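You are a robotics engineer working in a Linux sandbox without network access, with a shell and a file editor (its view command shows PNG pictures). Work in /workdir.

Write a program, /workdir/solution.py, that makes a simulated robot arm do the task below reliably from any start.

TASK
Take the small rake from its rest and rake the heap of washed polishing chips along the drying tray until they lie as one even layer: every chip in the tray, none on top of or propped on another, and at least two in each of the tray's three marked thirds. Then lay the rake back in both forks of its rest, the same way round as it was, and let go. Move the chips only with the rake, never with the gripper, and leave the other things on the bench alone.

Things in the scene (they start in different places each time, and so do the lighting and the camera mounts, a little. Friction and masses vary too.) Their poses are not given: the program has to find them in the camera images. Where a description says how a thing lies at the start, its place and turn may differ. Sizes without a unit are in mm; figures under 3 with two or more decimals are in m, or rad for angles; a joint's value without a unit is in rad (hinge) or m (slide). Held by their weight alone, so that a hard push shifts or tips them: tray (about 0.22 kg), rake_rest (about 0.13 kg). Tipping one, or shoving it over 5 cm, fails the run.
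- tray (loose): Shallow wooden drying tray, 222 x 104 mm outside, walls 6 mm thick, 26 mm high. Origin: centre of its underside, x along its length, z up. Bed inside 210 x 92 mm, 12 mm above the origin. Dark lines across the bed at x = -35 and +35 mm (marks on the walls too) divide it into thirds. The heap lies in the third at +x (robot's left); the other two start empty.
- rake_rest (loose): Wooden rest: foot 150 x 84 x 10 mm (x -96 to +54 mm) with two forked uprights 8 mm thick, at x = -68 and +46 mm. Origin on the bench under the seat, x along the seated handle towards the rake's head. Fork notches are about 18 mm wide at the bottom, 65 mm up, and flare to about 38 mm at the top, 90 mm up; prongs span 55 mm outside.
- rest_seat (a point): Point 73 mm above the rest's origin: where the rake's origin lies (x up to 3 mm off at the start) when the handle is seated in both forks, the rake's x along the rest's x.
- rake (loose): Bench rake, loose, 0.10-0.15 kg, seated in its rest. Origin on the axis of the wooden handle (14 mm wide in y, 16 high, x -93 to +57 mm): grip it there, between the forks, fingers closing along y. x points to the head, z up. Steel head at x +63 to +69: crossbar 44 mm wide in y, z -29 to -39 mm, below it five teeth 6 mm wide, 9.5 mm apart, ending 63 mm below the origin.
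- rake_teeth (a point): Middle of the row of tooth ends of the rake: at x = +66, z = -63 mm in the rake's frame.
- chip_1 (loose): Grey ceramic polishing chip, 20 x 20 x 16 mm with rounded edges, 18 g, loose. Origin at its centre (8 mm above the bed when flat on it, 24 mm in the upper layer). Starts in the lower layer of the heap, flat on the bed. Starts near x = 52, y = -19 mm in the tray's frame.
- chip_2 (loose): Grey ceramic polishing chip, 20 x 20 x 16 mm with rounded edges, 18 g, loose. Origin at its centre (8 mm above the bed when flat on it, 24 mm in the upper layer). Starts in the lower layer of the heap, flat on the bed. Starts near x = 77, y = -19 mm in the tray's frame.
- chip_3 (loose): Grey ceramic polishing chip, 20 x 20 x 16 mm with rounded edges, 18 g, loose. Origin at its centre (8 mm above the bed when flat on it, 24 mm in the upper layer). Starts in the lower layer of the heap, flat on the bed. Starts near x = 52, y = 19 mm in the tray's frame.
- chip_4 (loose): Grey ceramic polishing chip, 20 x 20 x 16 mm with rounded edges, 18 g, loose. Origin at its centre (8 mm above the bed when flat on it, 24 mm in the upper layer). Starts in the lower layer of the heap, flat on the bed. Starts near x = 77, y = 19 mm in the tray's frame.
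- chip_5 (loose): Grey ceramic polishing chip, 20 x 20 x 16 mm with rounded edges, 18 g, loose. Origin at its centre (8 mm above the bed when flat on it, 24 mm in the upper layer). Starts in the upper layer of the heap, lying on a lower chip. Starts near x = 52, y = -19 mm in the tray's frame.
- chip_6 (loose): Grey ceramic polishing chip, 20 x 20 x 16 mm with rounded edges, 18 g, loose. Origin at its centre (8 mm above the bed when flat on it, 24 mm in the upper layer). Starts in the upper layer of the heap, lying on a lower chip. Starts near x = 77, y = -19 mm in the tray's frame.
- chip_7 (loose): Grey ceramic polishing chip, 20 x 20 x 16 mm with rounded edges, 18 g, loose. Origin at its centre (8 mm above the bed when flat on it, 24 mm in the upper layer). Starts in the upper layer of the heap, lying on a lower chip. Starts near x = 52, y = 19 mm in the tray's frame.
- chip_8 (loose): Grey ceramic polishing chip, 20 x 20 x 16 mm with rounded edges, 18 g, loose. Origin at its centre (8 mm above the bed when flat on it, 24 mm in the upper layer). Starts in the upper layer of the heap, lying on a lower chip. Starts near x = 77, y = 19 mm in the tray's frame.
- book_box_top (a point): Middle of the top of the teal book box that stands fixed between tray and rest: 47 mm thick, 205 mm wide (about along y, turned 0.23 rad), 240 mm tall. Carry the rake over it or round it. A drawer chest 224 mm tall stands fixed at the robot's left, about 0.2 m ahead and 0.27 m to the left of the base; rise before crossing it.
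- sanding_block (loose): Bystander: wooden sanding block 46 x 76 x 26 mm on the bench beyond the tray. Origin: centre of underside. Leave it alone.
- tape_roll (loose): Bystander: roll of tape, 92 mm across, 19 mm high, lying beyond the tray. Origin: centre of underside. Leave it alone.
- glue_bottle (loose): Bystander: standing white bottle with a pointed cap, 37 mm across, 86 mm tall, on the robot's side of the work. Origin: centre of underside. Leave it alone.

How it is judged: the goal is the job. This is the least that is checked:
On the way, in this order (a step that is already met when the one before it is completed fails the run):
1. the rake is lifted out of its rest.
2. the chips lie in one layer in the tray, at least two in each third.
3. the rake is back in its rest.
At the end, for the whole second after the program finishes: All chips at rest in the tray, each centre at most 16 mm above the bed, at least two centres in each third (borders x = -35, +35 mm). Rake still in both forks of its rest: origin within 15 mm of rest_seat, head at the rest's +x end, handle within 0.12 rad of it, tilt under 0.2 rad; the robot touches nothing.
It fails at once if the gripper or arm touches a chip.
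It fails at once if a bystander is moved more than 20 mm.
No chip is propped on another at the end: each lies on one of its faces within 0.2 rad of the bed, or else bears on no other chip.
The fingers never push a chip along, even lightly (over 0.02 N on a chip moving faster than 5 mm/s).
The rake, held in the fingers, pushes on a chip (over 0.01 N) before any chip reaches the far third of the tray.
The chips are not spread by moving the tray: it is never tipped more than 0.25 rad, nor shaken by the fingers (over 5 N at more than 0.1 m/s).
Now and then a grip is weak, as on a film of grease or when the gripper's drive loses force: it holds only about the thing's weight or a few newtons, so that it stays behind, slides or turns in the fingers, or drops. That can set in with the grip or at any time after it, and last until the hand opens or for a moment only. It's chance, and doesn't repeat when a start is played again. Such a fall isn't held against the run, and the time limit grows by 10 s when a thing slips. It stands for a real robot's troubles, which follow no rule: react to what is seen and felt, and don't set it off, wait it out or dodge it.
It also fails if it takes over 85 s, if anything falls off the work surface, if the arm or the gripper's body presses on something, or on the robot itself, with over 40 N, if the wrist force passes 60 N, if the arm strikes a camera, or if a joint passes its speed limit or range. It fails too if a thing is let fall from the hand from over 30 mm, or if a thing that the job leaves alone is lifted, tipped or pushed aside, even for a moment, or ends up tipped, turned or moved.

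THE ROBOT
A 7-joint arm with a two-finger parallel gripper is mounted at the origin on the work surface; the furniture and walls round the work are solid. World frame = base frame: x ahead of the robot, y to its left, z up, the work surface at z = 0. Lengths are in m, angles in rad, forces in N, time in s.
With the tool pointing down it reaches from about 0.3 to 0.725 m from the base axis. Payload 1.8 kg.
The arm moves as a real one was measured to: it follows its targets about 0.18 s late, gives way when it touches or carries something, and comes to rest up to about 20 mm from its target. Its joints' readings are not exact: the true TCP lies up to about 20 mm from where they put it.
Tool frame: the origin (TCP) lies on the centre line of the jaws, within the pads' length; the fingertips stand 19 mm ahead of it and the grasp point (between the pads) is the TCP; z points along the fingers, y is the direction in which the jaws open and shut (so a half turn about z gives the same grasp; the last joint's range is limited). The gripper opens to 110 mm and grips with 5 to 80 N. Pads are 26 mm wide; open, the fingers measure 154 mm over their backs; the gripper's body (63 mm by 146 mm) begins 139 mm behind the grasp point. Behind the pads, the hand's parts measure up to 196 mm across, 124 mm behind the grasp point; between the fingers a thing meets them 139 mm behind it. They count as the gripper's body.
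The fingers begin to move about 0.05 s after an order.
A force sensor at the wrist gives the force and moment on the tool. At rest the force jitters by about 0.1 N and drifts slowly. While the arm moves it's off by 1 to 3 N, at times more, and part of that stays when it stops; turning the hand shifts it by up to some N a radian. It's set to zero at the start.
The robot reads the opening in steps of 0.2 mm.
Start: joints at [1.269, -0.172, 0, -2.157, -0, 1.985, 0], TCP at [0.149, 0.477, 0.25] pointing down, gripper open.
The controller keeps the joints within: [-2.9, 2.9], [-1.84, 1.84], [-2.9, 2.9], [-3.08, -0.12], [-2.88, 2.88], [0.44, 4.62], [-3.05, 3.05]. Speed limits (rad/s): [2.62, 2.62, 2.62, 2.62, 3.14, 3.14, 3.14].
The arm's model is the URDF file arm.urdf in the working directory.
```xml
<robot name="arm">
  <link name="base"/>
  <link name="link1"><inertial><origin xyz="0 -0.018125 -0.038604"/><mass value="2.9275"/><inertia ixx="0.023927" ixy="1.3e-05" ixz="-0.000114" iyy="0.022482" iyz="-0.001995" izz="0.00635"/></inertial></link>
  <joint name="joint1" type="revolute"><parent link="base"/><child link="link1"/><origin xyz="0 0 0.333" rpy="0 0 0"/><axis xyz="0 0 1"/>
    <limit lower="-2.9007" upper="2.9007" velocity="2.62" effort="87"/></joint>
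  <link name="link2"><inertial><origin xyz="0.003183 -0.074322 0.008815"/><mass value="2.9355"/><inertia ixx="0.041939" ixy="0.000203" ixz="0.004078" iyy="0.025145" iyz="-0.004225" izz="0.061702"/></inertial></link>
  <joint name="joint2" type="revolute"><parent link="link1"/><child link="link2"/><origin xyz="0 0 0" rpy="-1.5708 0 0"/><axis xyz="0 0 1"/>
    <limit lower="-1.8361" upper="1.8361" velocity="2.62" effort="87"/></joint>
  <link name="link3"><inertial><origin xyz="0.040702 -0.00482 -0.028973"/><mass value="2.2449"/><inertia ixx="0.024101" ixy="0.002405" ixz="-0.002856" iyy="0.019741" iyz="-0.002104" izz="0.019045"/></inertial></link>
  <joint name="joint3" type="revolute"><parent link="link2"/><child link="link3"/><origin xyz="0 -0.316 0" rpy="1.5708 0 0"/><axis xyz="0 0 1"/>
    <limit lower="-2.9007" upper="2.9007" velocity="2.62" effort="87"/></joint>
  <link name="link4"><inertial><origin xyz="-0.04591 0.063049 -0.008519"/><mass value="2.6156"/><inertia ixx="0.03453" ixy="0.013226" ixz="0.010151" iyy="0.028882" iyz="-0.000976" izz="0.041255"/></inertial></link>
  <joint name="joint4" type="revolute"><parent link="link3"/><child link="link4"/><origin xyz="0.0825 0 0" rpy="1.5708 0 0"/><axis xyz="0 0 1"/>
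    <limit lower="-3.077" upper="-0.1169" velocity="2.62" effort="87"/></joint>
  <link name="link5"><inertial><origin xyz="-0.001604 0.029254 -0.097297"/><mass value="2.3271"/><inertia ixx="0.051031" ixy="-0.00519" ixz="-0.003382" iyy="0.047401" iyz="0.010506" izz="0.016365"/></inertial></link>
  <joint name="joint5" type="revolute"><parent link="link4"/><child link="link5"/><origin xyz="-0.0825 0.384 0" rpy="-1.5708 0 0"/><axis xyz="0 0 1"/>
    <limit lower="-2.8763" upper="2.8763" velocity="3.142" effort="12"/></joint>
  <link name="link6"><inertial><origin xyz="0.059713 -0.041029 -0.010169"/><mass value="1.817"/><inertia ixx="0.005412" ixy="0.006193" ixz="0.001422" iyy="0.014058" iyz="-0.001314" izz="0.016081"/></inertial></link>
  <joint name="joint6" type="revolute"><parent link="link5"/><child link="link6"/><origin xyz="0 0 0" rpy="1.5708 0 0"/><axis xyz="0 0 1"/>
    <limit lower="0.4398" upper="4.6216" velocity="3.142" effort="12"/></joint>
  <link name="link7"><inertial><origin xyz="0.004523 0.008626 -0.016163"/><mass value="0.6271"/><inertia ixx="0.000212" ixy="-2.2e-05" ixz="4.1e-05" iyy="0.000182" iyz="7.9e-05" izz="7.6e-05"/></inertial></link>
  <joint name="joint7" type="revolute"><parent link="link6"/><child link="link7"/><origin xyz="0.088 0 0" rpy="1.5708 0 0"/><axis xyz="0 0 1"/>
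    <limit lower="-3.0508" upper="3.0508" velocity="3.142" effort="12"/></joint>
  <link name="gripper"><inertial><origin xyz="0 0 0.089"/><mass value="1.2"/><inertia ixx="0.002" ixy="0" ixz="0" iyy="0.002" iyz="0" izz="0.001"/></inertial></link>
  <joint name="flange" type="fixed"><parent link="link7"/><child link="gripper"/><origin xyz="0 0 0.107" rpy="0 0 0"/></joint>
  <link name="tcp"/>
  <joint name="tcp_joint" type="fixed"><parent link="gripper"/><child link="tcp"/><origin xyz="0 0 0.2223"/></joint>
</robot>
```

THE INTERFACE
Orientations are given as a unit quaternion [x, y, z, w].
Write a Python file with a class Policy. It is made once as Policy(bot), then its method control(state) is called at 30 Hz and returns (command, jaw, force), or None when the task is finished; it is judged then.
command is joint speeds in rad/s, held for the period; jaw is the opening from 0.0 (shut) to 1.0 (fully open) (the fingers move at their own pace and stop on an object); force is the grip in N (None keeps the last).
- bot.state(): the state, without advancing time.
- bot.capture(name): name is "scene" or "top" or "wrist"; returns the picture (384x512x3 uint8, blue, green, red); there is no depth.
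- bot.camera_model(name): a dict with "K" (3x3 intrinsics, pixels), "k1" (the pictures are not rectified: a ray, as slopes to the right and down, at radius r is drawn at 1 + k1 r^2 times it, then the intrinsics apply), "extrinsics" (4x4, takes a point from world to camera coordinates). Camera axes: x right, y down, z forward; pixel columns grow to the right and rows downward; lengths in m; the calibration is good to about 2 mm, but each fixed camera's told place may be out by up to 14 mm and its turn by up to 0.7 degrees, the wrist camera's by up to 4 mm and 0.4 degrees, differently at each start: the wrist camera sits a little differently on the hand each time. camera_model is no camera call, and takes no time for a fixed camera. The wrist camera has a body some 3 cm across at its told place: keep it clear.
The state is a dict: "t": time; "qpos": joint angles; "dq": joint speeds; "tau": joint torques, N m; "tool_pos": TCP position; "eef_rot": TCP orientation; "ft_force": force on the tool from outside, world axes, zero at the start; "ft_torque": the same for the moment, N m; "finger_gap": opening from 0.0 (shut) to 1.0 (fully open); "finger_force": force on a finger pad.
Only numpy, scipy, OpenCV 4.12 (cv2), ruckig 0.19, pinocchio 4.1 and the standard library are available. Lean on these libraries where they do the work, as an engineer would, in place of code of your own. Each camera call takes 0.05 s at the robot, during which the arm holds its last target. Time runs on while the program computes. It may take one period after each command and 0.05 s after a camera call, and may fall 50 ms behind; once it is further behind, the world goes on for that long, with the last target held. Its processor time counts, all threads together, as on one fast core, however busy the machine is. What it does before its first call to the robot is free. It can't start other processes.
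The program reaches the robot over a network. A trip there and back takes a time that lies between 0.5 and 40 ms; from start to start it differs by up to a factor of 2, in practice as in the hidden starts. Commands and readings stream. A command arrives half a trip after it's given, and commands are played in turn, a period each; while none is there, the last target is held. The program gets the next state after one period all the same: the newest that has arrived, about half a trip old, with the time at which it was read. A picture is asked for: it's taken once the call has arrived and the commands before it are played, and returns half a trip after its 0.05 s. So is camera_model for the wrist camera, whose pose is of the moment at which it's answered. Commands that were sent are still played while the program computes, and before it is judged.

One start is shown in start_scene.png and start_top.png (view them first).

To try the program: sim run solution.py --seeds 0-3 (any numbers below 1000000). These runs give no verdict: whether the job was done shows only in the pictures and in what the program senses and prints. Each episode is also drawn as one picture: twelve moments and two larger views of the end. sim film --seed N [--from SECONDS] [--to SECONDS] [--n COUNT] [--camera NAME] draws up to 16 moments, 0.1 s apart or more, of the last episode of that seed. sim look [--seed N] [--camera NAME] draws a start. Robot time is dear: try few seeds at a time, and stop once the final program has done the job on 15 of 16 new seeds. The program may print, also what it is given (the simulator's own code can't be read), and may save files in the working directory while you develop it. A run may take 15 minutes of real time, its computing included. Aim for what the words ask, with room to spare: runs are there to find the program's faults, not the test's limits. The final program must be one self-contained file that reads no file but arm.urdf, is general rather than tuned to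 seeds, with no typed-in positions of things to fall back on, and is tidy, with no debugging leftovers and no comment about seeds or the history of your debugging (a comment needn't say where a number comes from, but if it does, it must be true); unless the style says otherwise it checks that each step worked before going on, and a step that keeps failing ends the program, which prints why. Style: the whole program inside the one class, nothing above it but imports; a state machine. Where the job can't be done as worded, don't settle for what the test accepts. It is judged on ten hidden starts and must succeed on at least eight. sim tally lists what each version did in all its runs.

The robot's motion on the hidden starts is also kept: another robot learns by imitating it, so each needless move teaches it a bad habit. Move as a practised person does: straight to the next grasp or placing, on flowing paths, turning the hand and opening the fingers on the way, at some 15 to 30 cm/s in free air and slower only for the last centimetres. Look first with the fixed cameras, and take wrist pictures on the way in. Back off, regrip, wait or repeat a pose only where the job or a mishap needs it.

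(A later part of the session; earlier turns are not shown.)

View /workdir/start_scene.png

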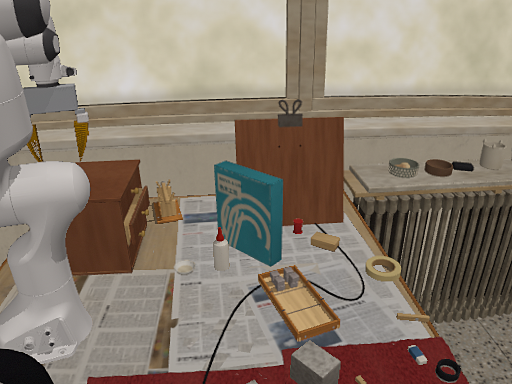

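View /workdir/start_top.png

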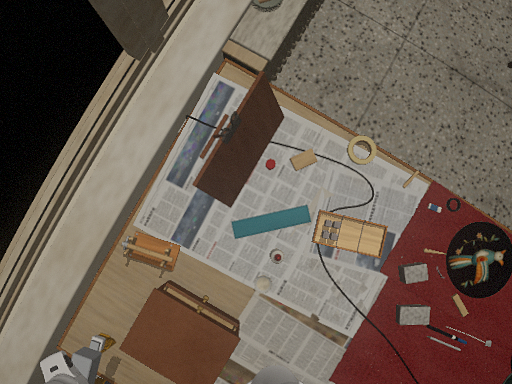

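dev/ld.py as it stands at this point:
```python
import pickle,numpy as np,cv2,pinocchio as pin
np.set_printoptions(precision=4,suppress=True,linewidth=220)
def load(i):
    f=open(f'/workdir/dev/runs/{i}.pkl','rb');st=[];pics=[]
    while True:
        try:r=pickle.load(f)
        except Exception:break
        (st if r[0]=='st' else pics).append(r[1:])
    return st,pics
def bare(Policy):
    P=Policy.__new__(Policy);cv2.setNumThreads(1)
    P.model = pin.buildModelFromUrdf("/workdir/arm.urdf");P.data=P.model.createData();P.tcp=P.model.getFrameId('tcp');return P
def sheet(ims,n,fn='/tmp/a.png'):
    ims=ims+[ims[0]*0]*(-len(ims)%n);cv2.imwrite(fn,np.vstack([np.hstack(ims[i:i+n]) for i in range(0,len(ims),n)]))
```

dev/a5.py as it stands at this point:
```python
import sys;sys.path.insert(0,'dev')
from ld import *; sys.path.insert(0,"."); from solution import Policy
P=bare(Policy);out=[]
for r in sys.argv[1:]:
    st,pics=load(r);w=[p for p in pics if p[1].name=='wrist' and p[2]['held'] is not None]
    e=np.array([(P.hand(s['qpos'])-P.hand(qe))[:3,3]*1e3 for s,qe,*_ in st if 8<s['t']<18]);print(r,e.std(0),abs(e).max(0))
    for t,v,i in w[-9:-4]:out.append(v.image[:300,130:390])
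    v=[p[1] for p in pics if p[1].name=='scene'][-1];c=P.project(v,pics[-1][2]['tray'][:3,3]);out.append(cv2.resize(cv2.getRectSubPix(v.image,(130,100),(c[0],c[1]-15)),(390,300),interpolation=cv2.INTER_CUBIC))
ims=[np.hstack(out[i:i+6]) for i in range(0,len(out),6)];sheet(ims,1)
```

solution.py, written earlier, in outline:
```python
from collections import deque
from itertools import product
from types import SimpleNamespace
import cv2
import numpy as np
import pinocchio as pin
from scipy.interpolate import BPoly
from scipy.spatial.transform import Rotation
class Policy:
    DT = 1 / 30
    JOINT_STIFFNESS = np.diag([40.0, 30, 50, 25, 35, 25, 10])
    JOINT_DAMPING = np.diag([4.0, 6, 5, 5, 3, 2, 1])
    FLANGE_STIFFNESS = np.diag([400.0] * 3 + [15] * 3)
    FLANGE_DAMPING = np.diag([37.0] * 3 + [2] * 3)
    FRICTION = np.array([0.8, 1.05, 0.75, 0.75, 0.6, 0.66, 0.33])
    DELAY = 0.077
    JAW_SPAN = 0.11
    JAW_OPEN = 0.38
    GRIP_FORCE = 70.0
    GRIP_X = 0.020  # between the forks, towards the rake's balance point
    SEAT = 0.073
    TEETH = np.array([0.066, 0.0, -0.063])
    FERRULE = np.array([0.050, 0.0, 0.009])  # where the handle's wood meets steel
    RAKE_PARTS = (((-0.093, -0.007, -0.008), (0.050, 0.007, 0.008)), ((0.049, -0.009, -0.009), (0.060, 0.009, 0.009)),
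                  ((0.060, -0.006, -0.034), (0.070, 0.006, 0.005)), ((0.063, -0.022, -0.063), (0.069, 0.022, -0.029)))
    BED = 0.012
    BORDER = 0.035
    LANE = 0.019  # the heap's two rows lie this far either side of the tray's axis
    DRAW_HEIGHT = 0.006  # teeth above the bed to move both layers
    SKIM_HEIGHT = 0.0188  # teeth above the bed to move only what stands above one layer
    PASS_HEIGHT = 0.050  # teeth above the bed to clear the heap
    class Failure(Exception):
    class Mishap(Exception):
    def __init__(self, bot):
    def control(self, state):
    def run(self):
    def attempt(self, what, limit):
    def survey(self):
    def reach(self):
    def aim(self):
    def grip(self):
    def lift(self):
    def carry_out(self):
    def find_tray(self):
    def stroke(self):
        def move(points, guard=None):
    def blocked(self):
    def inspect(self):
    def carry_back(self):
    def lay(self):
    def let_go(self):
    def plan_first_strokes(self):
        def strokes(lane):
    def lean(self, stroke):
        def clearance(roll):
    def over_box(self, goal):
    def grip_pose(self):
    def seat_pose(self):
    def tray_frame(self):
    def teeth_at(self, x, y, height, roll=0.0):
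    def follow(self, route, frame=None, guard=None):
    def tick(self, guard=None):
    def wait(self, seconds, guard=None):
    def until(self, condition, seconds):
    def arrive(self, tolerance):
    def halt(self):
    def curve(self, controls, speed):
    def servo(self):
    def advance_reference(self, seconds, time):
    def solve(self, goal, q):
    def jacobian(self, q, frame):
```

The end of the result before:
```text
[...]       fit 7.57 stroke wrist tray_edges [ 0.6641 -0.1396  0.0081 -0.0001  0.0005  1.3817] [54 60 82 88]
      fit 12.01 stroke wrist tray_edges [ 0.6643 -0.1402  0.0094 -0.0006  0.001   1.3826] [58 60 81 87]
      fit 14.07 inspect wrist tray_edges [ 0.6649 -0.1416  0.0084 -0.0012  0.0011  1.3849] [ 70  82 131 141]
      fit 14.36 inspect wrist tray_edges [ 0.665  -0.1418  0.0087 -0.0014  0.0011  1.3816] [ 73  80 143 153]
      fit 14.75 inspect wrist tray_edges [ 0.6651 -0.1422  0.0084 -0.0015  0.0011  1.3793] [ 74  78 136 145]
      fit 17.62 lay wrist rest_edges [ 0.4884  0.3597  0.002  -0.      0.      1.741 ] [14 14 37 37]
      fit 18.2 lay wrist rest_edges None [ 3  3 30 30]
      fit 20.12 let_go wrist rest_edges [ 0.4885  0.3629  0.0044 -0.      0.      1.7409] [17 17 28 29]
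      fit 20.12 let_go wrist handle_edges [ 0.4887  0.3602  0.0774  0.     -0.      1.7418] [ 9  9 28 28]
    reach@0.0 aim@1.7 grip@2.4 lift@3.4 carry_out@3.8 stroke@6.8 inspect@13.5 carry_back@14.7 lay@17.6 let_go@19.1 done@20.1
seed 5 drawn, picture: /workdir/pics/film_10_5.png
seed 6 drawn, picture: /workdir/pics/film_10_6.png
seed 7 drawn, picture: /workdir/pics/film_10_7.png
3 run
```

```bash
cd /workdir; cat > dev/a5.py <<'E'
import sys;sys.path[:0]=['dev','.']
from ld import *; from solution import Policy
P=bare(Policy);out=[]
for r in sys.argv[1:]:
    st,pics=load(r);w=[p for p in pics if p[3-1]['phase']=='inspect']
    row=[]
    for t,v,i in w[-4:]:
        c=P.project(v,i['tray'][:3,3]+[0,0,.02]);s=(190,290) if v.name=='wrist' else (130,100)
        im=cv2.getRectSubPix(v.image,s,(c[0],c[1]-(15 if v.name=='scene' else 0)));row.append(cv2.resize(im,(int(s[0]*580/s[1]),580),interpolation=cv2.INTER_CUBIC))
    out.append(np.hstack(row))
sheet(out,1)
E
python dev/a5.py 792 952 c02; cat > dev/f.py <<'E'
import sys;sys.path[:0]=['dev','.']
from ld import *; from solution import Policy
P=bare(Policy)
st,pics=load(sys.argv[1]);a,b=map(float,sys.argv[2:4]);k=int(sys.argv[4])
for s,qe,qs,c,ph in [x for x in st if a<x[0]['t']<b][::k]:
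    i=min(pics,key=lambda p:abs(p[0]-s['t']-.3))[2];h=P.hand(s['qpos'])
    if ph in('stroke','inspect','blocked') and i['held'] is not None: p=P.apply(np.linalg.inv(P.level(i['tray']))@h@i['held'],P.TEETH)-[0,0,.012]
    else: p=(np.linalg.inv(P.level(i['rest']))@h)[:3,3]
    print('%.2f'%s['t'],ph,(p*1e3).round(1),((h-P.hand(qe))[:3,3]*1e3).round(1),(h[:3,:3].T@s['ft_force']).round(1),(h[:3,:3].T@s['ft_torque']).round(2),round(s['finger_gap']*110,1),round(s['finger_force']))
E
python dev/f.py 952 2.6 4.4 3;python dev/f.py 952 7.6 14 3; python dev/f.py 952 18.5 21 3
```

View /tmp/a.png

```text
2.67 grip [ 20.3   1.8 121.3] [ 0.8 -1.2  1. ] [ 0.7 -0.1 -0.3] [-0.08  0.04  0.01] 41.9 0
2.77 grip [ 20.7  -0.1 111.5] [ 1.6 -1.4 -1.4] [-0.6  0.  -0.1] [-0.03  0.06 -0.03] 41.9 0
2.88 grip [ 21.   -0.5 104.6] [ 1.8 -1.3 -2.5] [-0.   0.2 -0.3] [-0.04  0.05 -0.02] 41.9 0
2.98 grip [21.  -0.1 99.5] [ 1.7 -1.3 -1.7] [-0.4  0.2 -0.2] [-0.06  0.09 -0.  ] 41.9 0
3.08 grip [21.6  1.2 95.6] [ 1.1 -0.8  0.1] [0.3 0.2 0.4] [-0.02  0.07 -0.02] 41.9 0
3.17 grip [22.6  2.7 91.2] [ 0.3 -0.   1.4] [0.6 0.3 0.8] [-0.01  0.05 -0.02] 41.9 0
3.27 grip [23.   3.8 85.3] [-0.   0.1  1.4] [-0.4  0.6  0.3] [ 0.    0.06 -0.  ] 41.9 0
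3.38 grip [21.2  1.4 79.1] [ 0.1 -0.3  0.2] [0.  0.6 0. ] [-0.    0.05  0.01] 41.9 0
3.48 grip [21.1  1.6 73.6] [ 0.3 -0.7 -1.4] [ 0.2  0.6 -0.2] [-0.02  0.05  0.  ] 41.9 0
3.58 grip [21.2  1.6 70.9] [ 0.6 -0.8 -2.3] [-0.2  0.2 -0.4] [-0.02  0.07 -0.02] 21.9 0
3.67 lift [21.6  1.6 70.7] [ 0.6 -0.4 -2.1] [-0.4  0.2 -0.8] [-0.13  0.15 -0.01] 11.2 70
3.77 lift [21.8  1.8 70.7] [ 0.5 -0.2 -2.1] [-0.3  0.5 -1.2] [-0.05  0.08 -0.01] 11.2 70
3.88 lift [22.   1.7 71.4] [ 0.6  0.  -2. ] [-0.1  0.5 -1.8] [-0.01  0.05 -0.02] 11.2 70
3.98 carry_out [22.1  1.6 73.7] [ 0.6  0.1 -1.9] [ 0.5  0.5 -2.3] [-0.01  0.06 -0.01] 11.2 70
4.08 carry_out [22.2  1.6 79. ] [ 0.7  0.2 -2.1] [-0.2  0.8 -2. ] [-0.02  0.06 -0.01] 11.2 70
4.17 carry_out [22.3  1.4 87.8] [ 0.9  0.3 -2.8] [ 0.5  0.3 -2.5] [-0.02  0.05 -0.01] 11.2 70
4.28 carry_out [ 22.5   1.2 101.2] [ 1.   0.4 -3.9] [ 0.8  0.2 -2.6] [-0.03  0.05 -0.03] 11.2 70
4.38 carry_out [ 22.5   1.2 121. ] [ 0.9  0.5 -5.1] [ 1.3 -0.1 -2.8] [-0.05  0.04 -0.02] 11.2 70
7.62 stroke [52.4 28.9 96.9] [-1.1 -2.4  1.1] [-1.2  0.6 -2.3] [ 0.02  0.27 -0.  ] 9.1 70
7.72 stroke [62.2 26.9 84.8] [-1.3 -2.5  2.2] [-0.5  0.5 -0.4] [ 0.    0.2  -0.01] 9.1 70
7.82 stroke [74.1 24.4 72.6] [-1.2 -2.1  1.9] [-0.1  0.4 -1. ] [-0.    0.14  0.01] 9.1 70
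7.97 stroke [90.8 21.  54.3] [-0.6 -0.4 -0.4] [ 0.4  0.4 -1.8] [-0.06  0.03 -0.02] 9.1 70
8.07 stroke [97.  19.9 45.4] [-0.3  1.  -2. ] [ 0.4  0.6 -2.3] [-0.03  0.02 -0.02] 9.1 70
8.17 stroke [98.8 19.2 39.6] [ 0.   1.  -1.6] [ 0.5  0.3 -1.3] [-0.04  0.07 -0.02] 9.1 70
8.27 stroke [98.3 18.8 35.2] [0.2 0.1 0.1] [ 0.1  0.2 -1.5] [-0.01  0.15  0.  ] 9.1 70
8.37 stroke [98.2 18.8 30.9] [ 0.1 -0.4  1.5] [-0.1  0.8  0.5] [ 0.    0.08 -0.03] 9.1 70
8.47 stroke [98.4 18.6 27.2] [ 0.2 -0.8  3.4] [1.  1.  3.3] [ 0.14 -0.5  -0.02] 9.1 70
8.57 stroke [99.6 18.6 23.8] [ 0.4 -0.3  5.3] [0.6 0.4 0.2] [-0.03  0.14  0.  ] 9.1 70
8.67 stroke [100.5  19.4  15.8] [-0.3 -0.1  2.6] [ 0.1  0.4 -0.7] [-0.    0.09  0.  ] 9.1 70
8.77 stroke [101.   20.6   6.8] [-1.2 -0.  -2.2] [ 0.2  0.8 -1.7] [ 0.01  0.12 -0.01] 9.1 70
8.87 stroke [100.7  20.9   1.5] [-1.3  0.8 -5.2] [ 0.4  0.6 -2.1] [-0.02  0.06  0.01] 9.1 70
8.97 stroke [97.1 19.6  1.6] [ 0.   1.6 -4.4] [ 1.3  0.1 -1.9] [-0.04 -0.01  0.02] 9.1 70
9.07 stroke [89.7 18.1  5.1] [ 1.3  1.6 -0.9] [ 0.8 -0.1 -1.1] [-0.03 -0.02  0.01] 9.1 70
9.17 stroke [80.2 18.   8.3] [1.2 1.  2.2] [ 0.3  0.8 -0.2] [-0.02  0.03 -0.03] 9.1 70
9.27 stroke [65.9 18.6  8.6] [0.3 0.2 2.6] [-0.3  0.3 -1.2] [0.01 0.06 0.  ] 9.1 70
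9.37 stroke [56.3 19.5  6.6] [-0.6 -0.2  0.6] [ 0.1 -0.2 -1.3] [ 0.02  0.08 -0.01] 9.1 70
9.47 stroke [47.7 19.8  4.3] [-0.8  0.3 -1.7] [ 0.3  0.7 -1.6] [ 0.02  0.07 -0.02] 9.1 70
9.57 stroke [39.5 19.4  3.4] [-0.2  1.  -2.6] [ 0.6  0.3 -1.7] [-0.02  0.04  0.  ] 9.1 70
9.67 stroke [30.8 18.7  4.4] [ 0.5  1.3 -1.6] [ 0.6  0.  -1.8] [-0.02  0.04  0.01] 9.1 70
9.77 stroke [21.6 18.3  6.2] [0.8 0.8 0.1] [-0.1  0.3 -1.2] [-0.02  0.07 -0.01] 9.1 70
9.87 stroke [12.8 18.7  7.6] [ 0.3 -0.2  1.1] [ 0.2  0.6 -1.6] [ 0.01  0.13 -0.01] 9.1 70
9.97 stroke [ 6.7 19.4  8.7] [-0.6 -1.4  0.3] [-0.4  0.7 -1.9] [ 0.01  0.2  -0.  ] 9.1 70
10.07 stroke [ 4.7 19.9 10.7] [-1.1 -1.9 -1.3] [ 0.3  0.9 -1.1] [0.04 0.14 0.01] 9.1 70
10.17 stroke [ 4.5 19.4 13.2] [-0.4 -0.9 -2.5] [ 0.8  0.5 -1. ] [0.01 0.04 0.  ] 9.1 70
10.27 stroke [ 2.7 18.6 16.2] [ 0.5  1.2 -1.9] [ 1.1  0.3 -1.2] [-0.01  0.01 -0.01] 9.1 70
10.37 stroke [-3.  18.2 19. ] [1.1 2.6 0.1] [ 1.1  1.  -1.5] [-0.01 -0.02 -0.02] 9.1 70
10.47 stroke [-12.4  18.4  20.8] [0.7 2.1 1.8] [ 1.2  0.4 -0.8] [-0.    0.05 -0.  ] 9.1 70
10.57 stroke [-23.5  19.2  20.9] [-0.3  0.4  2. ] [-0.3  0.4 -0.9] [ 0.01  0.14 -0.03] 9.1 70
10.67 stroke [-34.1  19.9  19.6] [-1.1 -1.   0.8] [-0.8  0.8 -1.4] [0.05 0.19 0.  ] 9.1 70
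10.77 stroke [-43.1  19.9  18. ] [-1.  -1.  -0.8] [-0.5  1.  -1.9] [-0.02  0.08 -0.02] 9.1 70
10.87 stroke [-50.6  19.3  17.4] [-0.2  0.4 -1.4] [ 0.1  0.4 -1.5] [ 0.01  0.11 -0.01] 9.1 70
10.97 stroke [-57.7  18.5  18.4] [ 0.7  1.4 -1. ] [-0.2  0.6 -1.7] [-0.    0.11 -0.03] 9.1 70
11.12 stroke [-67.9  18.4  25.3] [ 0.5 -0.3 -0.4] [-0.3  1.  -0.6] [ 0.07  0.18 -0.  ] 9.1 70
11.22 stroke [-71.8  18.5  31.3] [ 0.2 -2.4 -0.6] [-0.6  0.2 -1.6] [0.02 0.27 0.  ] 9.1 70
11.32 stroke [-71.7  18.8  38.1] [-0.5 -3.1 -1.9] [-1.   0.8 -1.1] [ 0.04  0.36 -0.  ] 9.1 70
11.43 stroke [-65.9  17.7  44.4] [-0.8 -3.2 -2.3] [-1.2  1.3 -0.9] [ 0.06  0.36 -0.  ] 9.1 70
11.53 stroke [-53.9  14.6  48.7] [-0.5 -3.2 -1.1] [-0.6  0.1 -0.3] [-0.04  0.3  -0.01] 9.1 70
11.62 stroke [-37.3  11.   50.8] [-0.4 -2.4  0.3] [-0.5  0.1 -0.6] [ 0.01  0.2  -0.01] 9.1 70
11.72 stroke [-19.3   7.2  51.2] [-0.2 -1.4  0.8] [ 0.7 -0.3 -0.9] [-0.02  0.12  0.  ] 9.1 70
11.82 stroke [-1.9  3.7 50.4] [-0.3 -0.8  0.3] [-0.1 -0.3 -0.8] [-0.01  0.12  0.01] 9.1 70
11.93 stroke [14.7  0.3 49.4] [-0.6 -0.9 -0.7] [-0.2 -0.2 -1.2] [-0.01  0.13  0.  ] 9.1 70
12.03 stroke [30.7 -3.3 48.8] [-0.8 -1.5 -1.2] [-0.   0.5 -1.2] [-0.01  0.16  0.  ] 9.1 70
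12.12 stroke [46.8 -7.2 49.1] [-0.6 -2.  -0.9] [-0.4  0.4 -1.1] [-0.    0.17 -0.  ] 9.1 70
12.22 stroke [ 63.6 -11.2  49.8] [-0.3 -1.8 -0.2] [ 0.2  0.5 -0.9] [-0.02  0.16 -0.  ] 9.1 70
12.38 stroke [ 87.7 -16.4  49.8] [ 0.1 -0.   0.8] [ 1.  -0.2 -0.5] [-0.05  0.03 -0.05] 9.1 70
12.47 stroke [ 98.5 -18.2  47.8] [0.3 2.1 0.9] [ 1.5  0.2 -0.9] [-0.04 -0.04 -0.01] 9.1 70
12.57 stroke [102.8 -18.7  44.3] [0.1 3.  1.4] [ 0.8  0.2 -0.6] [-0.03  0.   -0.01] 9.1 70
12.68 stroke [102.9 -18.8  38.7] [-0.1  2.2  1.8] [-0.3  0.9 -0.8] [ 0.01  0.17 -0.  ] 9.1 70
12.78 stroke [102.6 -19.   31.8] [0.1 2.  1.7] [-0.2  0.4 -1.1] [0.   0.12 0.  ] 9.1 70
12.88 stroke [100.4 -19.   25.5] [0.1 1.7 0.9] [ 1.   1.3 -1.6] [-0.01  0.06  0.02] 9.1 70
12.97 stroke [ 96.6 -18.6  20.2] [-0.3  1.1 -0.3] [ 0.5  0.4 -1.9] [-0.03  0.07 -0.01] 9.1 70
13.07 stroke [ 90.  -18.3  17.8] [-0.6  1.  -1. ] [ 0.4 -0.  -2.2] [ 0.05  0.04 -0.01] 9.1 70
13.18 stroke [ 81.6 -19.   17.9] [ 0.1  1.1 -0.6] [ 0.8  0.1 -1.8] [-0.02  0.1   0.01] 9.1 70
13.28 stroke [ 72.6 -19.6  19. ] [0.6 1.3 0.4] [-0.4  0.4 -1.8] [-0.02  0.11 -0.01] 9.1 70
13.38 stroke [ 63.5 -19.6  19.8] [0.6 1.3 1. ] [ 0.   0.5 -1.2] [0.01 0.08 0.  ] 9.1 70
13.47 stroke [ 54.1 -19.3  19.8] [0.3 1.  1. ] [ 0.1  1.2 -1.2] [-0.01  0.12 -0.02] 9.1 70
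13.57 stroke [ 44.7 -19.   19.2] [0.  0.6 0.3] [-0.2  0.6 -1.5] [ 0.01  0.18 -0.01] 9.1 70
13.68 stroke [ 35.6 -18.7  18.8] [-0.3  0.6  0. ] [0.1 0.5 0.4] [ 0.15 -0.09  0.  ] 9.1 70
13.78 stroke [ 27.1 -18.9  20.3] [-0.   0.9  1.4] [0.2 0.9 0.1] [-0.01  0.07 -0.01] 9.1 70
13.88 inspect [ 19.  -19.7  21.7] [ 0.9  3.6 -0.1] [-0.9  0.1 -1.2] [-0.03  0.23  0.01] 9.1 70
18.52 lay [ 22.1   2.8 146.7] [-0.7  1.5  2.6] [ 0.8  0.6 -0.8] [-0.02  0.04 -0.01] 9.1 70
18.62 lay [ 20.9   1.9 133.1] [-1.2  1.3  9.2] [ 0.2  0.2 -1.7] [-0.02  0.07  0.  ] 9.1 70
18.77 lay [ 19.3   0.8 114.7] [-0.7 -0.2 -0.8] [ 0.1  0.1 -1.4] [-0.02  0.1  -0.01] 9.1 70
18.88 lay [ 19.3   0.4 107.8] [-0.4 -0.2 -2.4] [-0.2  0.9 -2.2] [-0.02  0.07 -0.01] 9.1 70
18.98 lay [ 19.7  -0.1 103.4] [ 0.1  0.2 -1.6] [ 0.1  0.5 -1. ] [-0.04  0.05 -0.01] 9.1 70
19.07 lay [ 20.   -0.4 100.3] [0.5 0.4 0.4] [ 0.3  0.7 -0.8] [-0.04  0.05 -0.  ] 9.1 70
19.18 lay [19.9 -0.3 96.6] [0.3 0.3 1.8] [ 0.6  0.8 -0.8] [-0.03  0.05 -0.01] 9.1 70
19.27 lay [19.6  0.1 91.6] [-0.1 -0.   1.7] [ 0.   0.5 -1.2] [-0.03  0.06 -0.01] 9.1 70
19.38 lay [19.3  0.4 85.4] [-0.4 -0.2  0.5] [ 0.   0.6 -1.1] [ 0.07  0.03 -0.  ] 9.1 70
19.48 lay [19.2  0.5 79.3] [-0.6 -0.3 -0.6] [-0.1  0.7 -1.2] [ 0.03  0.06 -0.  ] 9.1 70
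19.57 lay [19.7 -0.1 76.1] [0.2 0.2 0.8] [-0.8  1.2  4.3] [0.31 0.18 0.02] 9.1 70
19.68 lay [20.5 -1.  76.5] [1.2 0.8 4.4] [-0.6  0.9  3.2] [0.24 0.17 0.  ] 9.1 70
19.77 lay [20.5 -1.1 76.4] [1.2 0.8 5.7] [-0.8  0.8  4.2] [ 0.18  0.2  -0.01] 9.1 70
19.88 lay [20.6 -1.1 76.1] [1.2 0.8 5.7] [-0.7  0.8  5.2] [ 0.22  0.14 -0.02] 9.1 70
19.98 lay [20.6 -1.1 76. ] [1.2 0.8 5.4] [-0.7  1.1  5.9] [ 0.25  0.13 -0.03] 9.1 70
20.07 let_go [20.6 -1.1 75.9] [1.2 0.8 5.3] [-0.7  1.   6. ] [ 0.22  0.13 -0.03] 9.1 70
20.18 let_go [20.1 -0.5 74.5] [0.6 0.4 3.8] [ 0.3 -0.1  2. ] [-0.05  0.05  0.01] 28.5 0
20.27 let_go [18.7  1.1 68.6] [-1.2 -0.7 -2.1] [-0.4  0.9 -0.1] [-0.01  0.09 -0.03] 40.3 0
20.38 let_go [18.1  1.8 63.8] [-2.  -1.2 -7. ] [ 0.5  0.3 -1.1] [-0.09  0.02 -0.01] 41.5 0
20.48 let_go [18.6  1.2 64.9] [-1.3 -0.8 -7.3] [ 0.2  0.5 -1.2] [ 0.01  0.09 -0.01] 41.7 0
20.57 let_go [20.4 -0.9 73.2] [ 0.9  0.7 -4.8] [-0.2 -0.4  0. ] [-0.06  0.05 -0.01] 41.9 0
20.68 let_go [21.1 -1.8 86.6] [ 1.9  1.2 -2.4] [ 0.5  0.8 -0.7] [-0.05  0.03 -0.  ] 41.9 0
20.77 let_go [ 20.6  -1.1 101.5] [ 1.2  0.8 -1.7] [-0.4  0.4  0.9] [-0.03  0.06  0.01] 41.9 0
20.88 let_go [ 16.9   1.8 114.2] [ 0.2  0.2 -2.1] [-0.3  0.7  1.2] [ 0.01  0.07 -0.01] 41.9 0
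20.98 let_go [ 16.5   2.2 123.9] [-0.2 -0.1 -2. ] [0.6 1.  1.1] [-0.    0.05 -0.  ] 41.9 0
```

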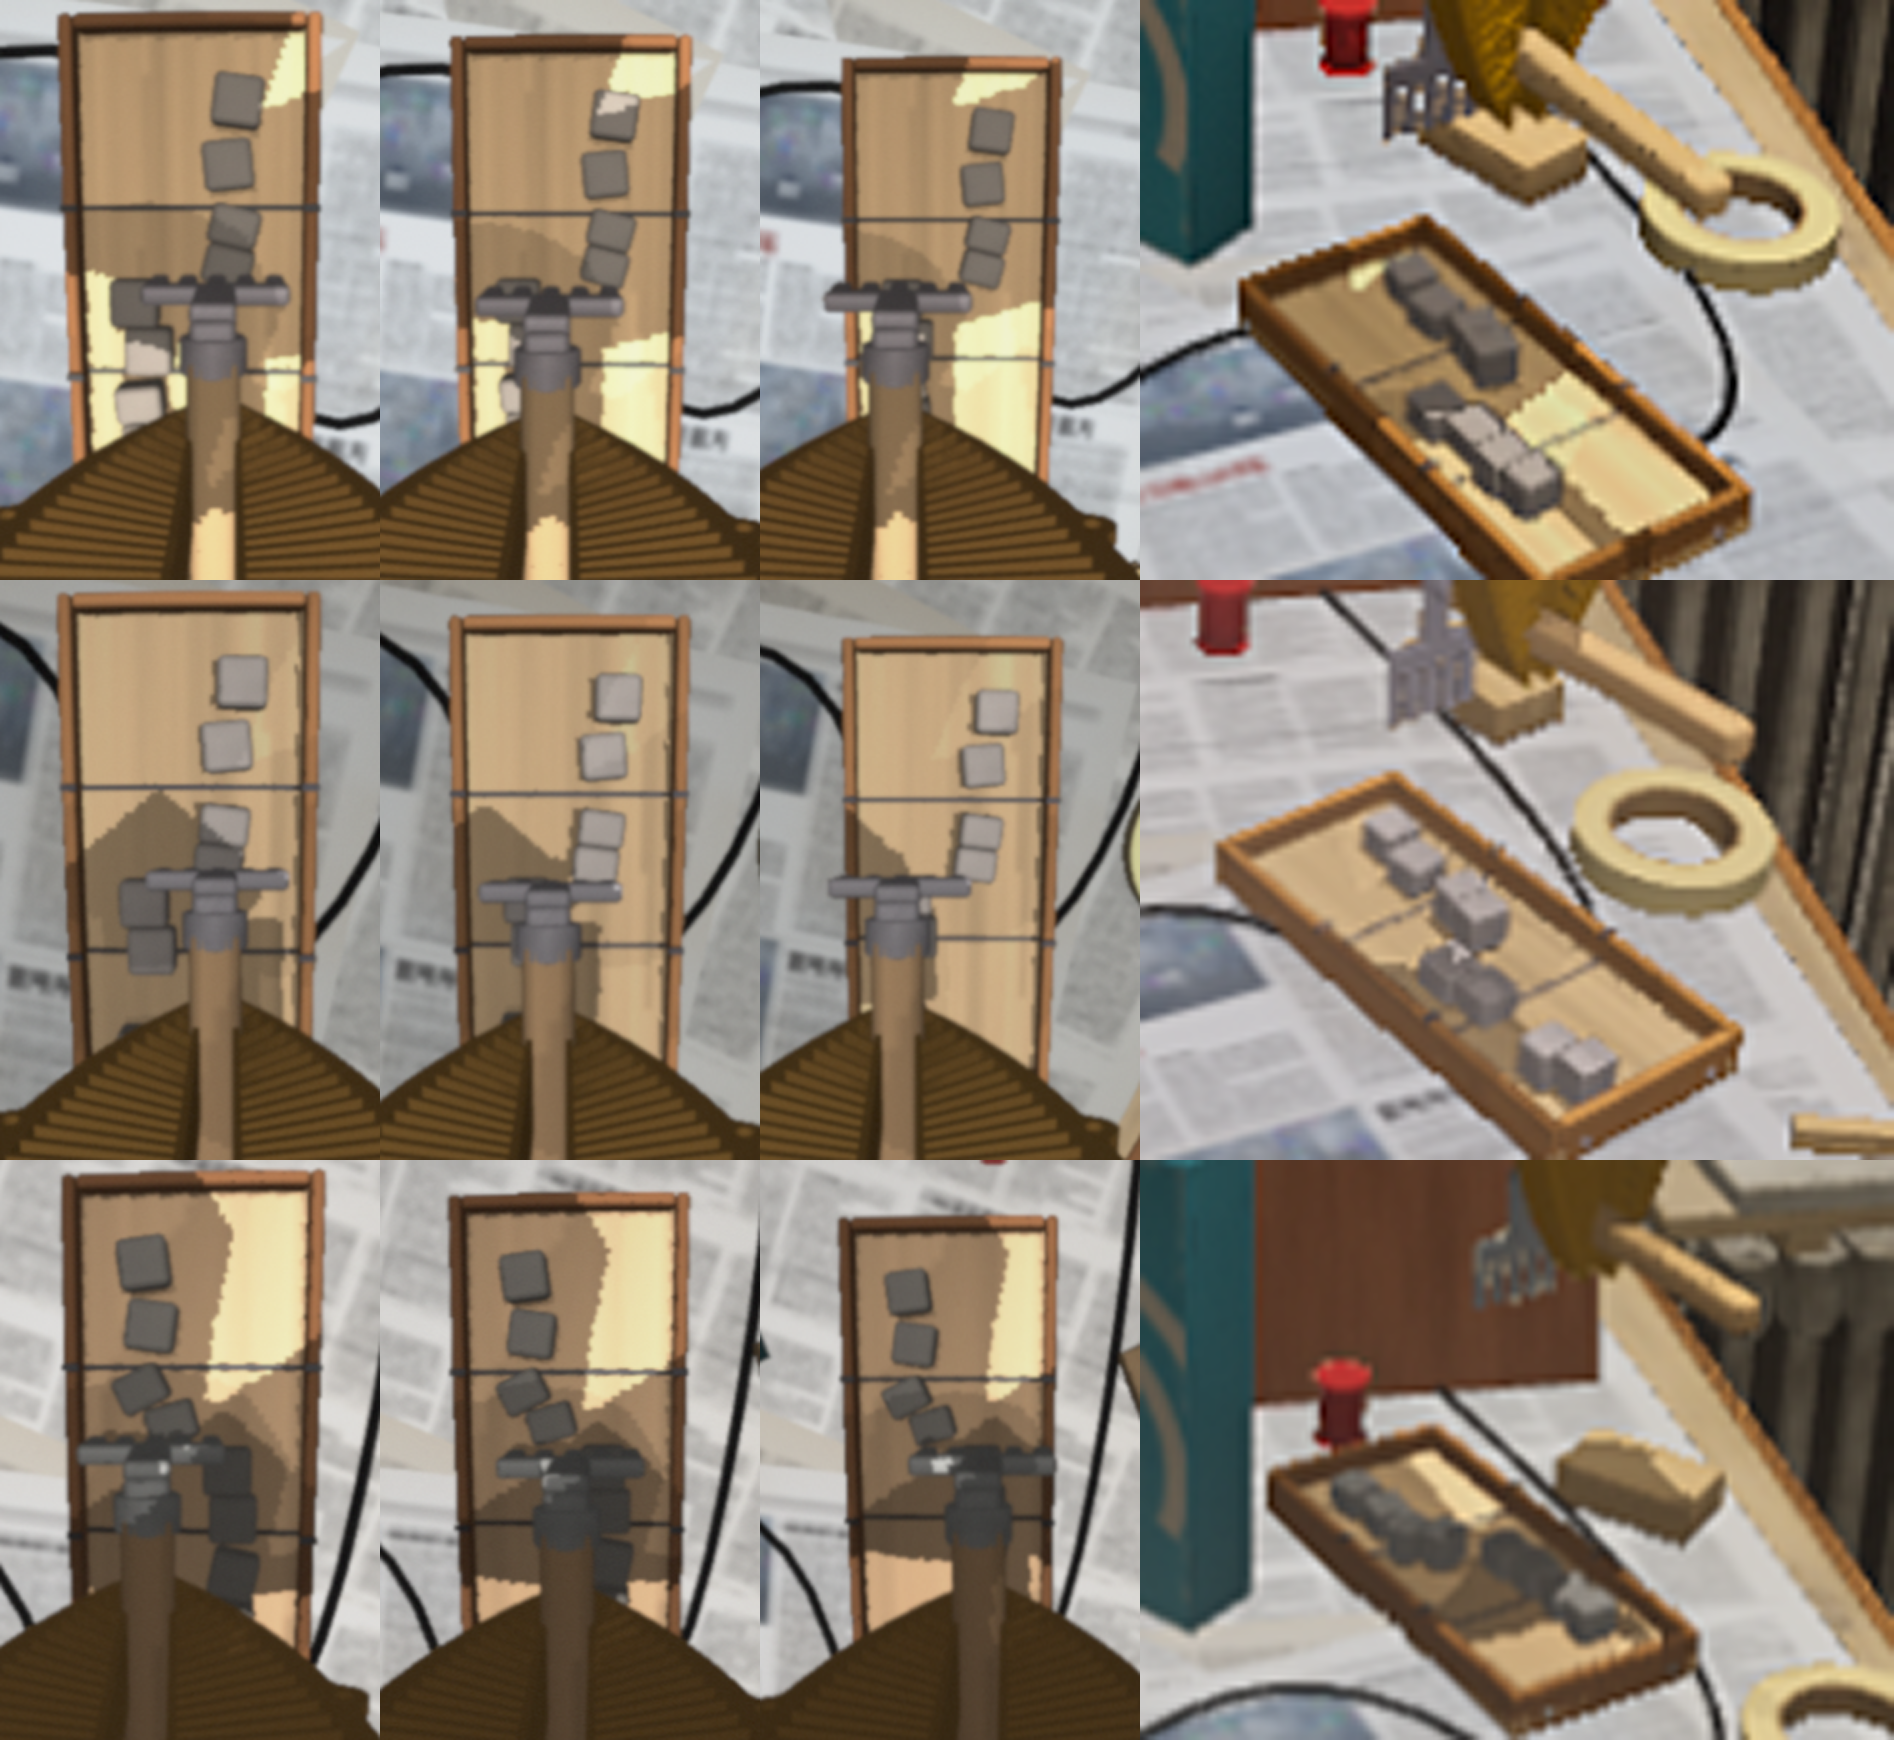

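```bash
cd /workdir; python dev/f.py 952 4.4 7.6 2 | cut -c1-150; cat > dev/pk.py <<'E'
import sys;sys.path[:0]=['dev','.']
from ld import *
for r in sys.argv[1:]:
    st,pics=load(r);f=np.array([s[0]['ft_force'] for s in st]);n=np.linalg.norm(f-np.median(f,0),axis=1);g=np.array([s[0]['finger_gap']*110 for s in st if s[0]['finger_force']>60])
    print(r,'gap',np.unique(g.round(1)),[(round(st[i][0]['t'],1),st[i][4],round(float(n[i]),1)) for i in range(1,len(n)-1) if n[i]>3.5 and n[i]>=n[max(i-8,0):i+8].max()])
E
python dev/pk.py 792 952 c02; python dev/f.py 792 18.2 19.3 3;python dev/f.py c02 18.4 19.4 3
python - <<'E'
import sys;sys.path[:0]=['dev','.']
from ld import *
st,pics=load('952');sheet([cv2.resize(p[1].image[110:384,170:340],None,fx=2.5,fy=2.5,interpolation=cv2.INTER_CUBIC) for p in pics if p[1].name=='wrist'][2:7],5)
E
```

View /tmp/a.png

```text
4.41 carry_out [ 22.5   1.2 129.1] [ 0.9  0.6 -5.4] [ 0.8  0.9 -3. ] [-0.05  0.05 -0.  ] 11.2 70
4.47 carry_out [ 22.3   1.4 147.1] [ 0.7  0.8 -5.4] [-0.1  0.4 -2.6] [-0.04  0.04 -0.02] 11.2 70
4.54 carry_out [ 21.8   1.4 166.9] [ 0.6  1.  -4.7] [ 0.2  1.2 -1.3] [-0.04  0.03  0.01] 11.2 70
4.67 carry_out [ 18.9   1.  205.6] [ 0.7  0.9 -1.9] [-0.3  0.6  0.5] [-0.01  0.04 -0.01] 11.2 70
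4.73 carry_out [ 16.6   0.3 223.9] [1.3 0.8 0.8] [0.7 0.4 1. ] [-0.11 -0.02 -0.  ] 11.2 70
4.80 carry_out [ 13.5   0.2 238.8] [1.1 0.3 2.4] [ 0.7 -0.1 -0.7] [-0.    0.   -0.01] 11.2 70
4.87 carry_out [  9.2   0.5 252.3] [0.2 0.3 1.6] [ 0.7 -0.  -1.5] [ 0.01 -0.03 -0.02] 11.2 70
4.93 carry_out [  3.3   0.4 265.4] [-0.5  0.9 -0.6] [ 1.4  0.3 -1. ] [ 0.01 -0.06  0.  ] 11.2 70
5.00 carry_out [ -4.6  -0.5 278.3] [-0.9  2.  -2.9] [ 1.6  0.3 -1.4] [ 0.02 -0.1  -0.  ] 11.2 70
5.07 carry_out [-14.9  -2.3 291.2] [-0.6  3.3 -4.4] [ 1.2  0.5 -1.2] [ 0.02 -0.14 -0.02] 11.2 70
5.13 carry_out [-28.   -5.  303.7] [ 0.1  4.  -4.5] [ 1.2 -0.6 -2.1] [ 0.   -0.13 -0.01] 11.2 70
5.20 carry_out [-43.8  -8.  315.4] [ 0.7  3.9 -3.3] [ 0.9  1.1 -1.5] [-0.02 -0.07 -0.  ] 11.2 70
5.27 carry_out [-61.7 -11.2 325.9] [ 1.1  2.9 -1.2] [ 0.6  0.6 -1.9] [-0.05 -0.01  0.01] 11.2 70
5.33 carry_out [-80.9 -14.3 334.6] [1.  1.6 0.9] [ 0.6  0.5 -1.7] [-0.04  0.06 -0.01] 11.2 70
5.40 carry_out [-100.4  -17.1  341.3] [0.6 0.5 2.4] [-0.7 -0.5 -0.6] [-0.04  0.11  0.  ] 11.2 70
5.47 carry_out [-119.6  -19.7  345.8] [-0.2  0.1  2.7] [ 0.1 -0.4  0.2] [-0.02  0.13 -0.  ] 11.2 70
5.53 carry_out [-138.1  -22.4  348.4] [-0.9  0.4  2.1] [0.1 0.7 0.4] [ 0.    0.13 -0.02] 11.2 70
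5.60 carry_out [-156.2  -25.3  349.8] [-1.4  1.2  0.9] [-0.1  0.7 -0.4] [ 0.01  0.11 -0.  ] 11.2 70
5.67 carry_out [-174.1  -28.7  350.7] [-1.5  2.2 -0.4] [ 0.4  0.6 -0.1] [-0.    0.08 -0.  ] 11.2 70
5.73 carry_out [-192.4  -32.7  351.6] [-1.2  2.7 -1.3] [ 0.7  0.9 -1. ] [-0.02  0.06  0.  ] 11.2 70
5.80 carry_out [-211.2  -37.   352.8] [-0.7  2.7 -1.4] [ 0.3  1.5 -1.1] [-0.02  0.07 -0.02] 11.2 70
5.87 carry_out [-230.6  -41.4  354.3] [-0.3  2.2 -0.9] [ 0.9  0.5 -1.5] [-0.04  0.07 -0.02] 11.2 70
5.93 carry_out [-250.3  -45.6  355.9] [-0.2  1.4 -0.1] [ 0.7  0.7 -0.6] [-0.03  0.13 -0.02] 11.2 70
6.00 carry_out [-269.8  -49.5  357.3] [-0.4  0.8  0.8] [ 0.4  0.7 -1.3] [-0.01  0.14 -0.  ] 11.2 70
6.07 carry_out [-288.9  -53.3  358. ] [-0.8  0.6  1.2] [-0.1  1.  -0.3] [-0.04  0.14  0.01] 11.2 70
6.13 carry_out [-307.5  -57.2  358.2] [-1.1  0.9  1.4] [ 0.1  0.5 -0.6] [0.01 0.14 0.01] 11.2 70
6.20 carry_out [-325.7  -61.1  357.9] [-1.5  1.5  1.3] [ 0.7  1.6 -0.4] [-0.01  0.14 -0.  ] 11.2 70
6.27 carry_out [-343.9  -65.3  357.2] [-1.6  2.2  1.1] [0.4 0.7 0.1] [-0.    0.11 -0.01] 11.2 70
6.33 carry_out [-362.3  -69.7  356.3] [-1.7  2.6  0.9] [ 0.8  0.9 -1.4] [-0.01  0.09 -0.  ] 11.2 70
6.40 carry_out [-381.1  -74.4  355.2] [-1.5  2.6  0.8] [ 0.8  1.2 -1.2] [ 0.02  0.11 -0.02] 11.2 70
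6.47 carry_out [-400.1  -79.2  353.9] [-1.4  2.2  0.9] [-0.   0.5 -1.7] [-0.02  0.12 -0.02] 11.2 70
6.53 carry_out [-419.2  -84.   352.3] [-1.4  1.8  1.1] [-0.2  1.  -1.4] [-0.    0.13 -0.03] 11.2 70
6.60 carry_out [-438.2  -88.6  350.2] [-1.6  1.4  1.4] [-1.4  0.4 -1.6] [-0.02  0.16  0.02] 10.5 39
6.67 carry_out [-456.7  -93.2  347.6] [-1.9  1.3  1.8] [-0.5  0.8 -0.9] [ 0.01  0.14 -0.01] 12.5 13
6.73 carry_out [-474.9  -98.   344.2] [-2.1  1.4  2.2] [ 1.   0.1 -0.5] [ 0.01  0.16 -0.01] 12.5 13
6.80 carry_out [-492.5 -103.   339.6] [-2.   1.6  2.7] [ 0.2 -0.   0.5] [ 0.    0.15 -0.01] 9.3 70
6.87 carry_out [-509.6 -108.1  333.3] [-1.7  1.7  3.1] [-0.9 -0.1 -0.2] [-0.01  0.23 -0.  ] 9.1 70
6.93 carry_out [-525.8 -113.1  325. ] [-1.5  1.5  3.5] [-0.1  0.3  1.2] [-0.02  0.22  0.01] 9.1 70
7.00 carry_out [-540.8 -117.6  314.1] [-1.3  0.8  3.7] [-1.1  0.8  1. ] [-0.05  0.29 -0.03] 9.1 70
7.07 carry_out [-553.6 -121.5  300.4] [-1.2 -0.4  3.8] [-0.3  0.6  0.7] [-0.04  0.32 -0.01] 9.1 70
7.13 carry_out [-563.9 -124.5  284.3] [-1.1 -1.7  3.6] [-0.7  0.1  0.8] [-0.02  0.35 -0.02] 9.1 70
7.25 stroke [ 39.8  20.3 185.1] [-0.9 -3.3  2.5] [-1.2  0.3 -2. ] [-0.1   0.36 -0.01] 9.1 70
7.32 stroke [ 44.9  31.2 153.6] [-1.3 -3.   0.2] [ 0.2  0.8 -1.6] [ 0.05  0.25 -0.01] 9.1 70
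7.38 stroke [ 44.8  31.2 138. ] [-1.4 -2.3 -1.5] [ 0.3  0.1 -1.2] [-0.04  0.15 -0.02] 9.1 70
7.45 stroke [ 45.1  31.  124. ] [-1.4 -2.2 -1.6] [-0.4  0.8 -1.4] [ 0.02  0.24 -0.02] 9.1 70
7.52 stroke [ 46.6  30.4 111.7] [-1.2 -2.3 -0.7] [-1.6  0.6 -2.9] [ 0.01  0.27 -0.01] 9.1 70
7.58 stroke [ 50.   29.4 101.4] [-1.1 -2.4  0.5] [-1.7  1.1 -1.7] [0.02 0.27 0.  ] 9.1 70
792 gap [11.2] [(18.9, 'let_go', 19.0)]
952 gap [ 9.1  9.3 11.2] [(0.8, 'reach', 3.8), (8.5, 'stroke', 4.5), (20.0, 'let_go', 7.0)]
c02 gap [11.2] [(1.7, 'aim', 3.7), (19.2, 'let_go', 11.7)]
18.21 lay [ 19.7   0.3 106.7] [-0.3  0.1 -1.3] [-0.5  0.3 -1.1] [-0.03  0.06  0.01] 11.2 70
18.31 lay [ 20.2  -0.2 102.8] [0.3 0.4 0.4] [ 0.1  0.2 -1.1] [-0.06  0.05  0.01] 11.2 70
18.41 lay [20.2 -0.2 98.7] [0.3 0.4 1.6] [-0.1 -0.2 -0.6] [-0.06  0.06  0.01] 11.2 70
18.51 lay [19.8  0.2 93.6] [-0.2  0.1  1.6] [-0.8 -0.9 -1.2] [-0.04  0.07  0.03] 11.2 70
18.61 lay [19.3  0.6 87.8] [-0.7 -0.2  0.7] [-0.  -0.2 -0.9] [-0.04  0.07  0.01] 11.2 70
18.71 lay [19.3  0.7 81.9] [-0.8 -0.2 -0.1] [ 0.2 -0.3 -1.3] [-0.01  0.05  0.02] 11.2 70
18.81 lay [19.4  0.6 76.9] [-0.7 -0.2 -0.4] [-0.2 -0.1 -1.2] [ 0.06  0.09 -0.  ] 11.2 70
18.91 let_go [19.7  0.3 73.4] [-0.3  0.  -0.1] [-3.5  3.9 17.3] [1.43 1.34 0.  ] 11.2 70
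19.01 let_go [20.3 -0.3 73.7] [0.5 0.4 2.1] [-0.  -0.1  0.4] [-0.05  0.06  0.02] 20.5 0
19.11 let_go [20.3 -0.3 72.8] [0.5 0.4 1.8] [-0.2 -0.4  0.2] [-0.05  0.07  0.01] 39.0 0
19.21 let_go [19.5  0.5 70.8] [-0.5 -0.1 -0.3] [-0.1 -0.  -0.2] [-0.    0.05  0.01] 41.5 0
18.43 lay [ 19.2   0.5 107.5] [-0.5 -0.3 -1.8] [ 0.2  0.5 -1.1] [-0.03  0.09  0.02] 11.2 70
18.53 lay [ 19.7   0.1 102.9] [-0.2  0.2 -1. ] [ 0.7 -0.  -1.2] [-0.01  0.07  0.  ] 11.2 70
18.63 lay [20.  -0.1 99.2] [0.  0.5 0.7] [ 0.3  0.1 -1.4] [-0.01  0.06 -0.01] 11.2 70
18.73 lay [19.9  0.  95.1] [-0.1  0.4  1.7] [ 0.4  0.4 -1.1] [-0.01  0.06 -0.01] 11.2 70
18.83 lay [19.7  0.4 89.9] [-0.5  0.1  1.5] [ 0.4 -0.5 -0.5] [-0.01  0.07 -0.01] 11.2 70
18.93 lay [19.5  0.7 83.8] [-0.7 -0.1  0.4] [ 0.5  0.6 -0.6] [-0.01  0.08  0.  ] 11.2 70
19.03 lay [19.5  0.8 78. ] [-0.8 -0.2 -0.5] [ 0.3  0.3 -1.7] [ 0.12  0.08 -0.01] 11.2 70
19.13 let_go [19.5  0.8 73.5] [-0.8 -0.2 -0.8] [-0.2 -0.3 -1.9] [ 0.1   0.09 -0.04] 11.2 70
19.23 let_go [19.9  0.1 73. ] [-0.1  0.3  1.3] [0.2 0.1 0.1] [-0.03  0.08  0.02] 20.5 0
19.33 let_go [20.1 -0.5 72.6] [0.4 0.7 1.8] [ 0.2 -0.1  0.1] [-0.05  0.06  0.  ] 39.0 0
```

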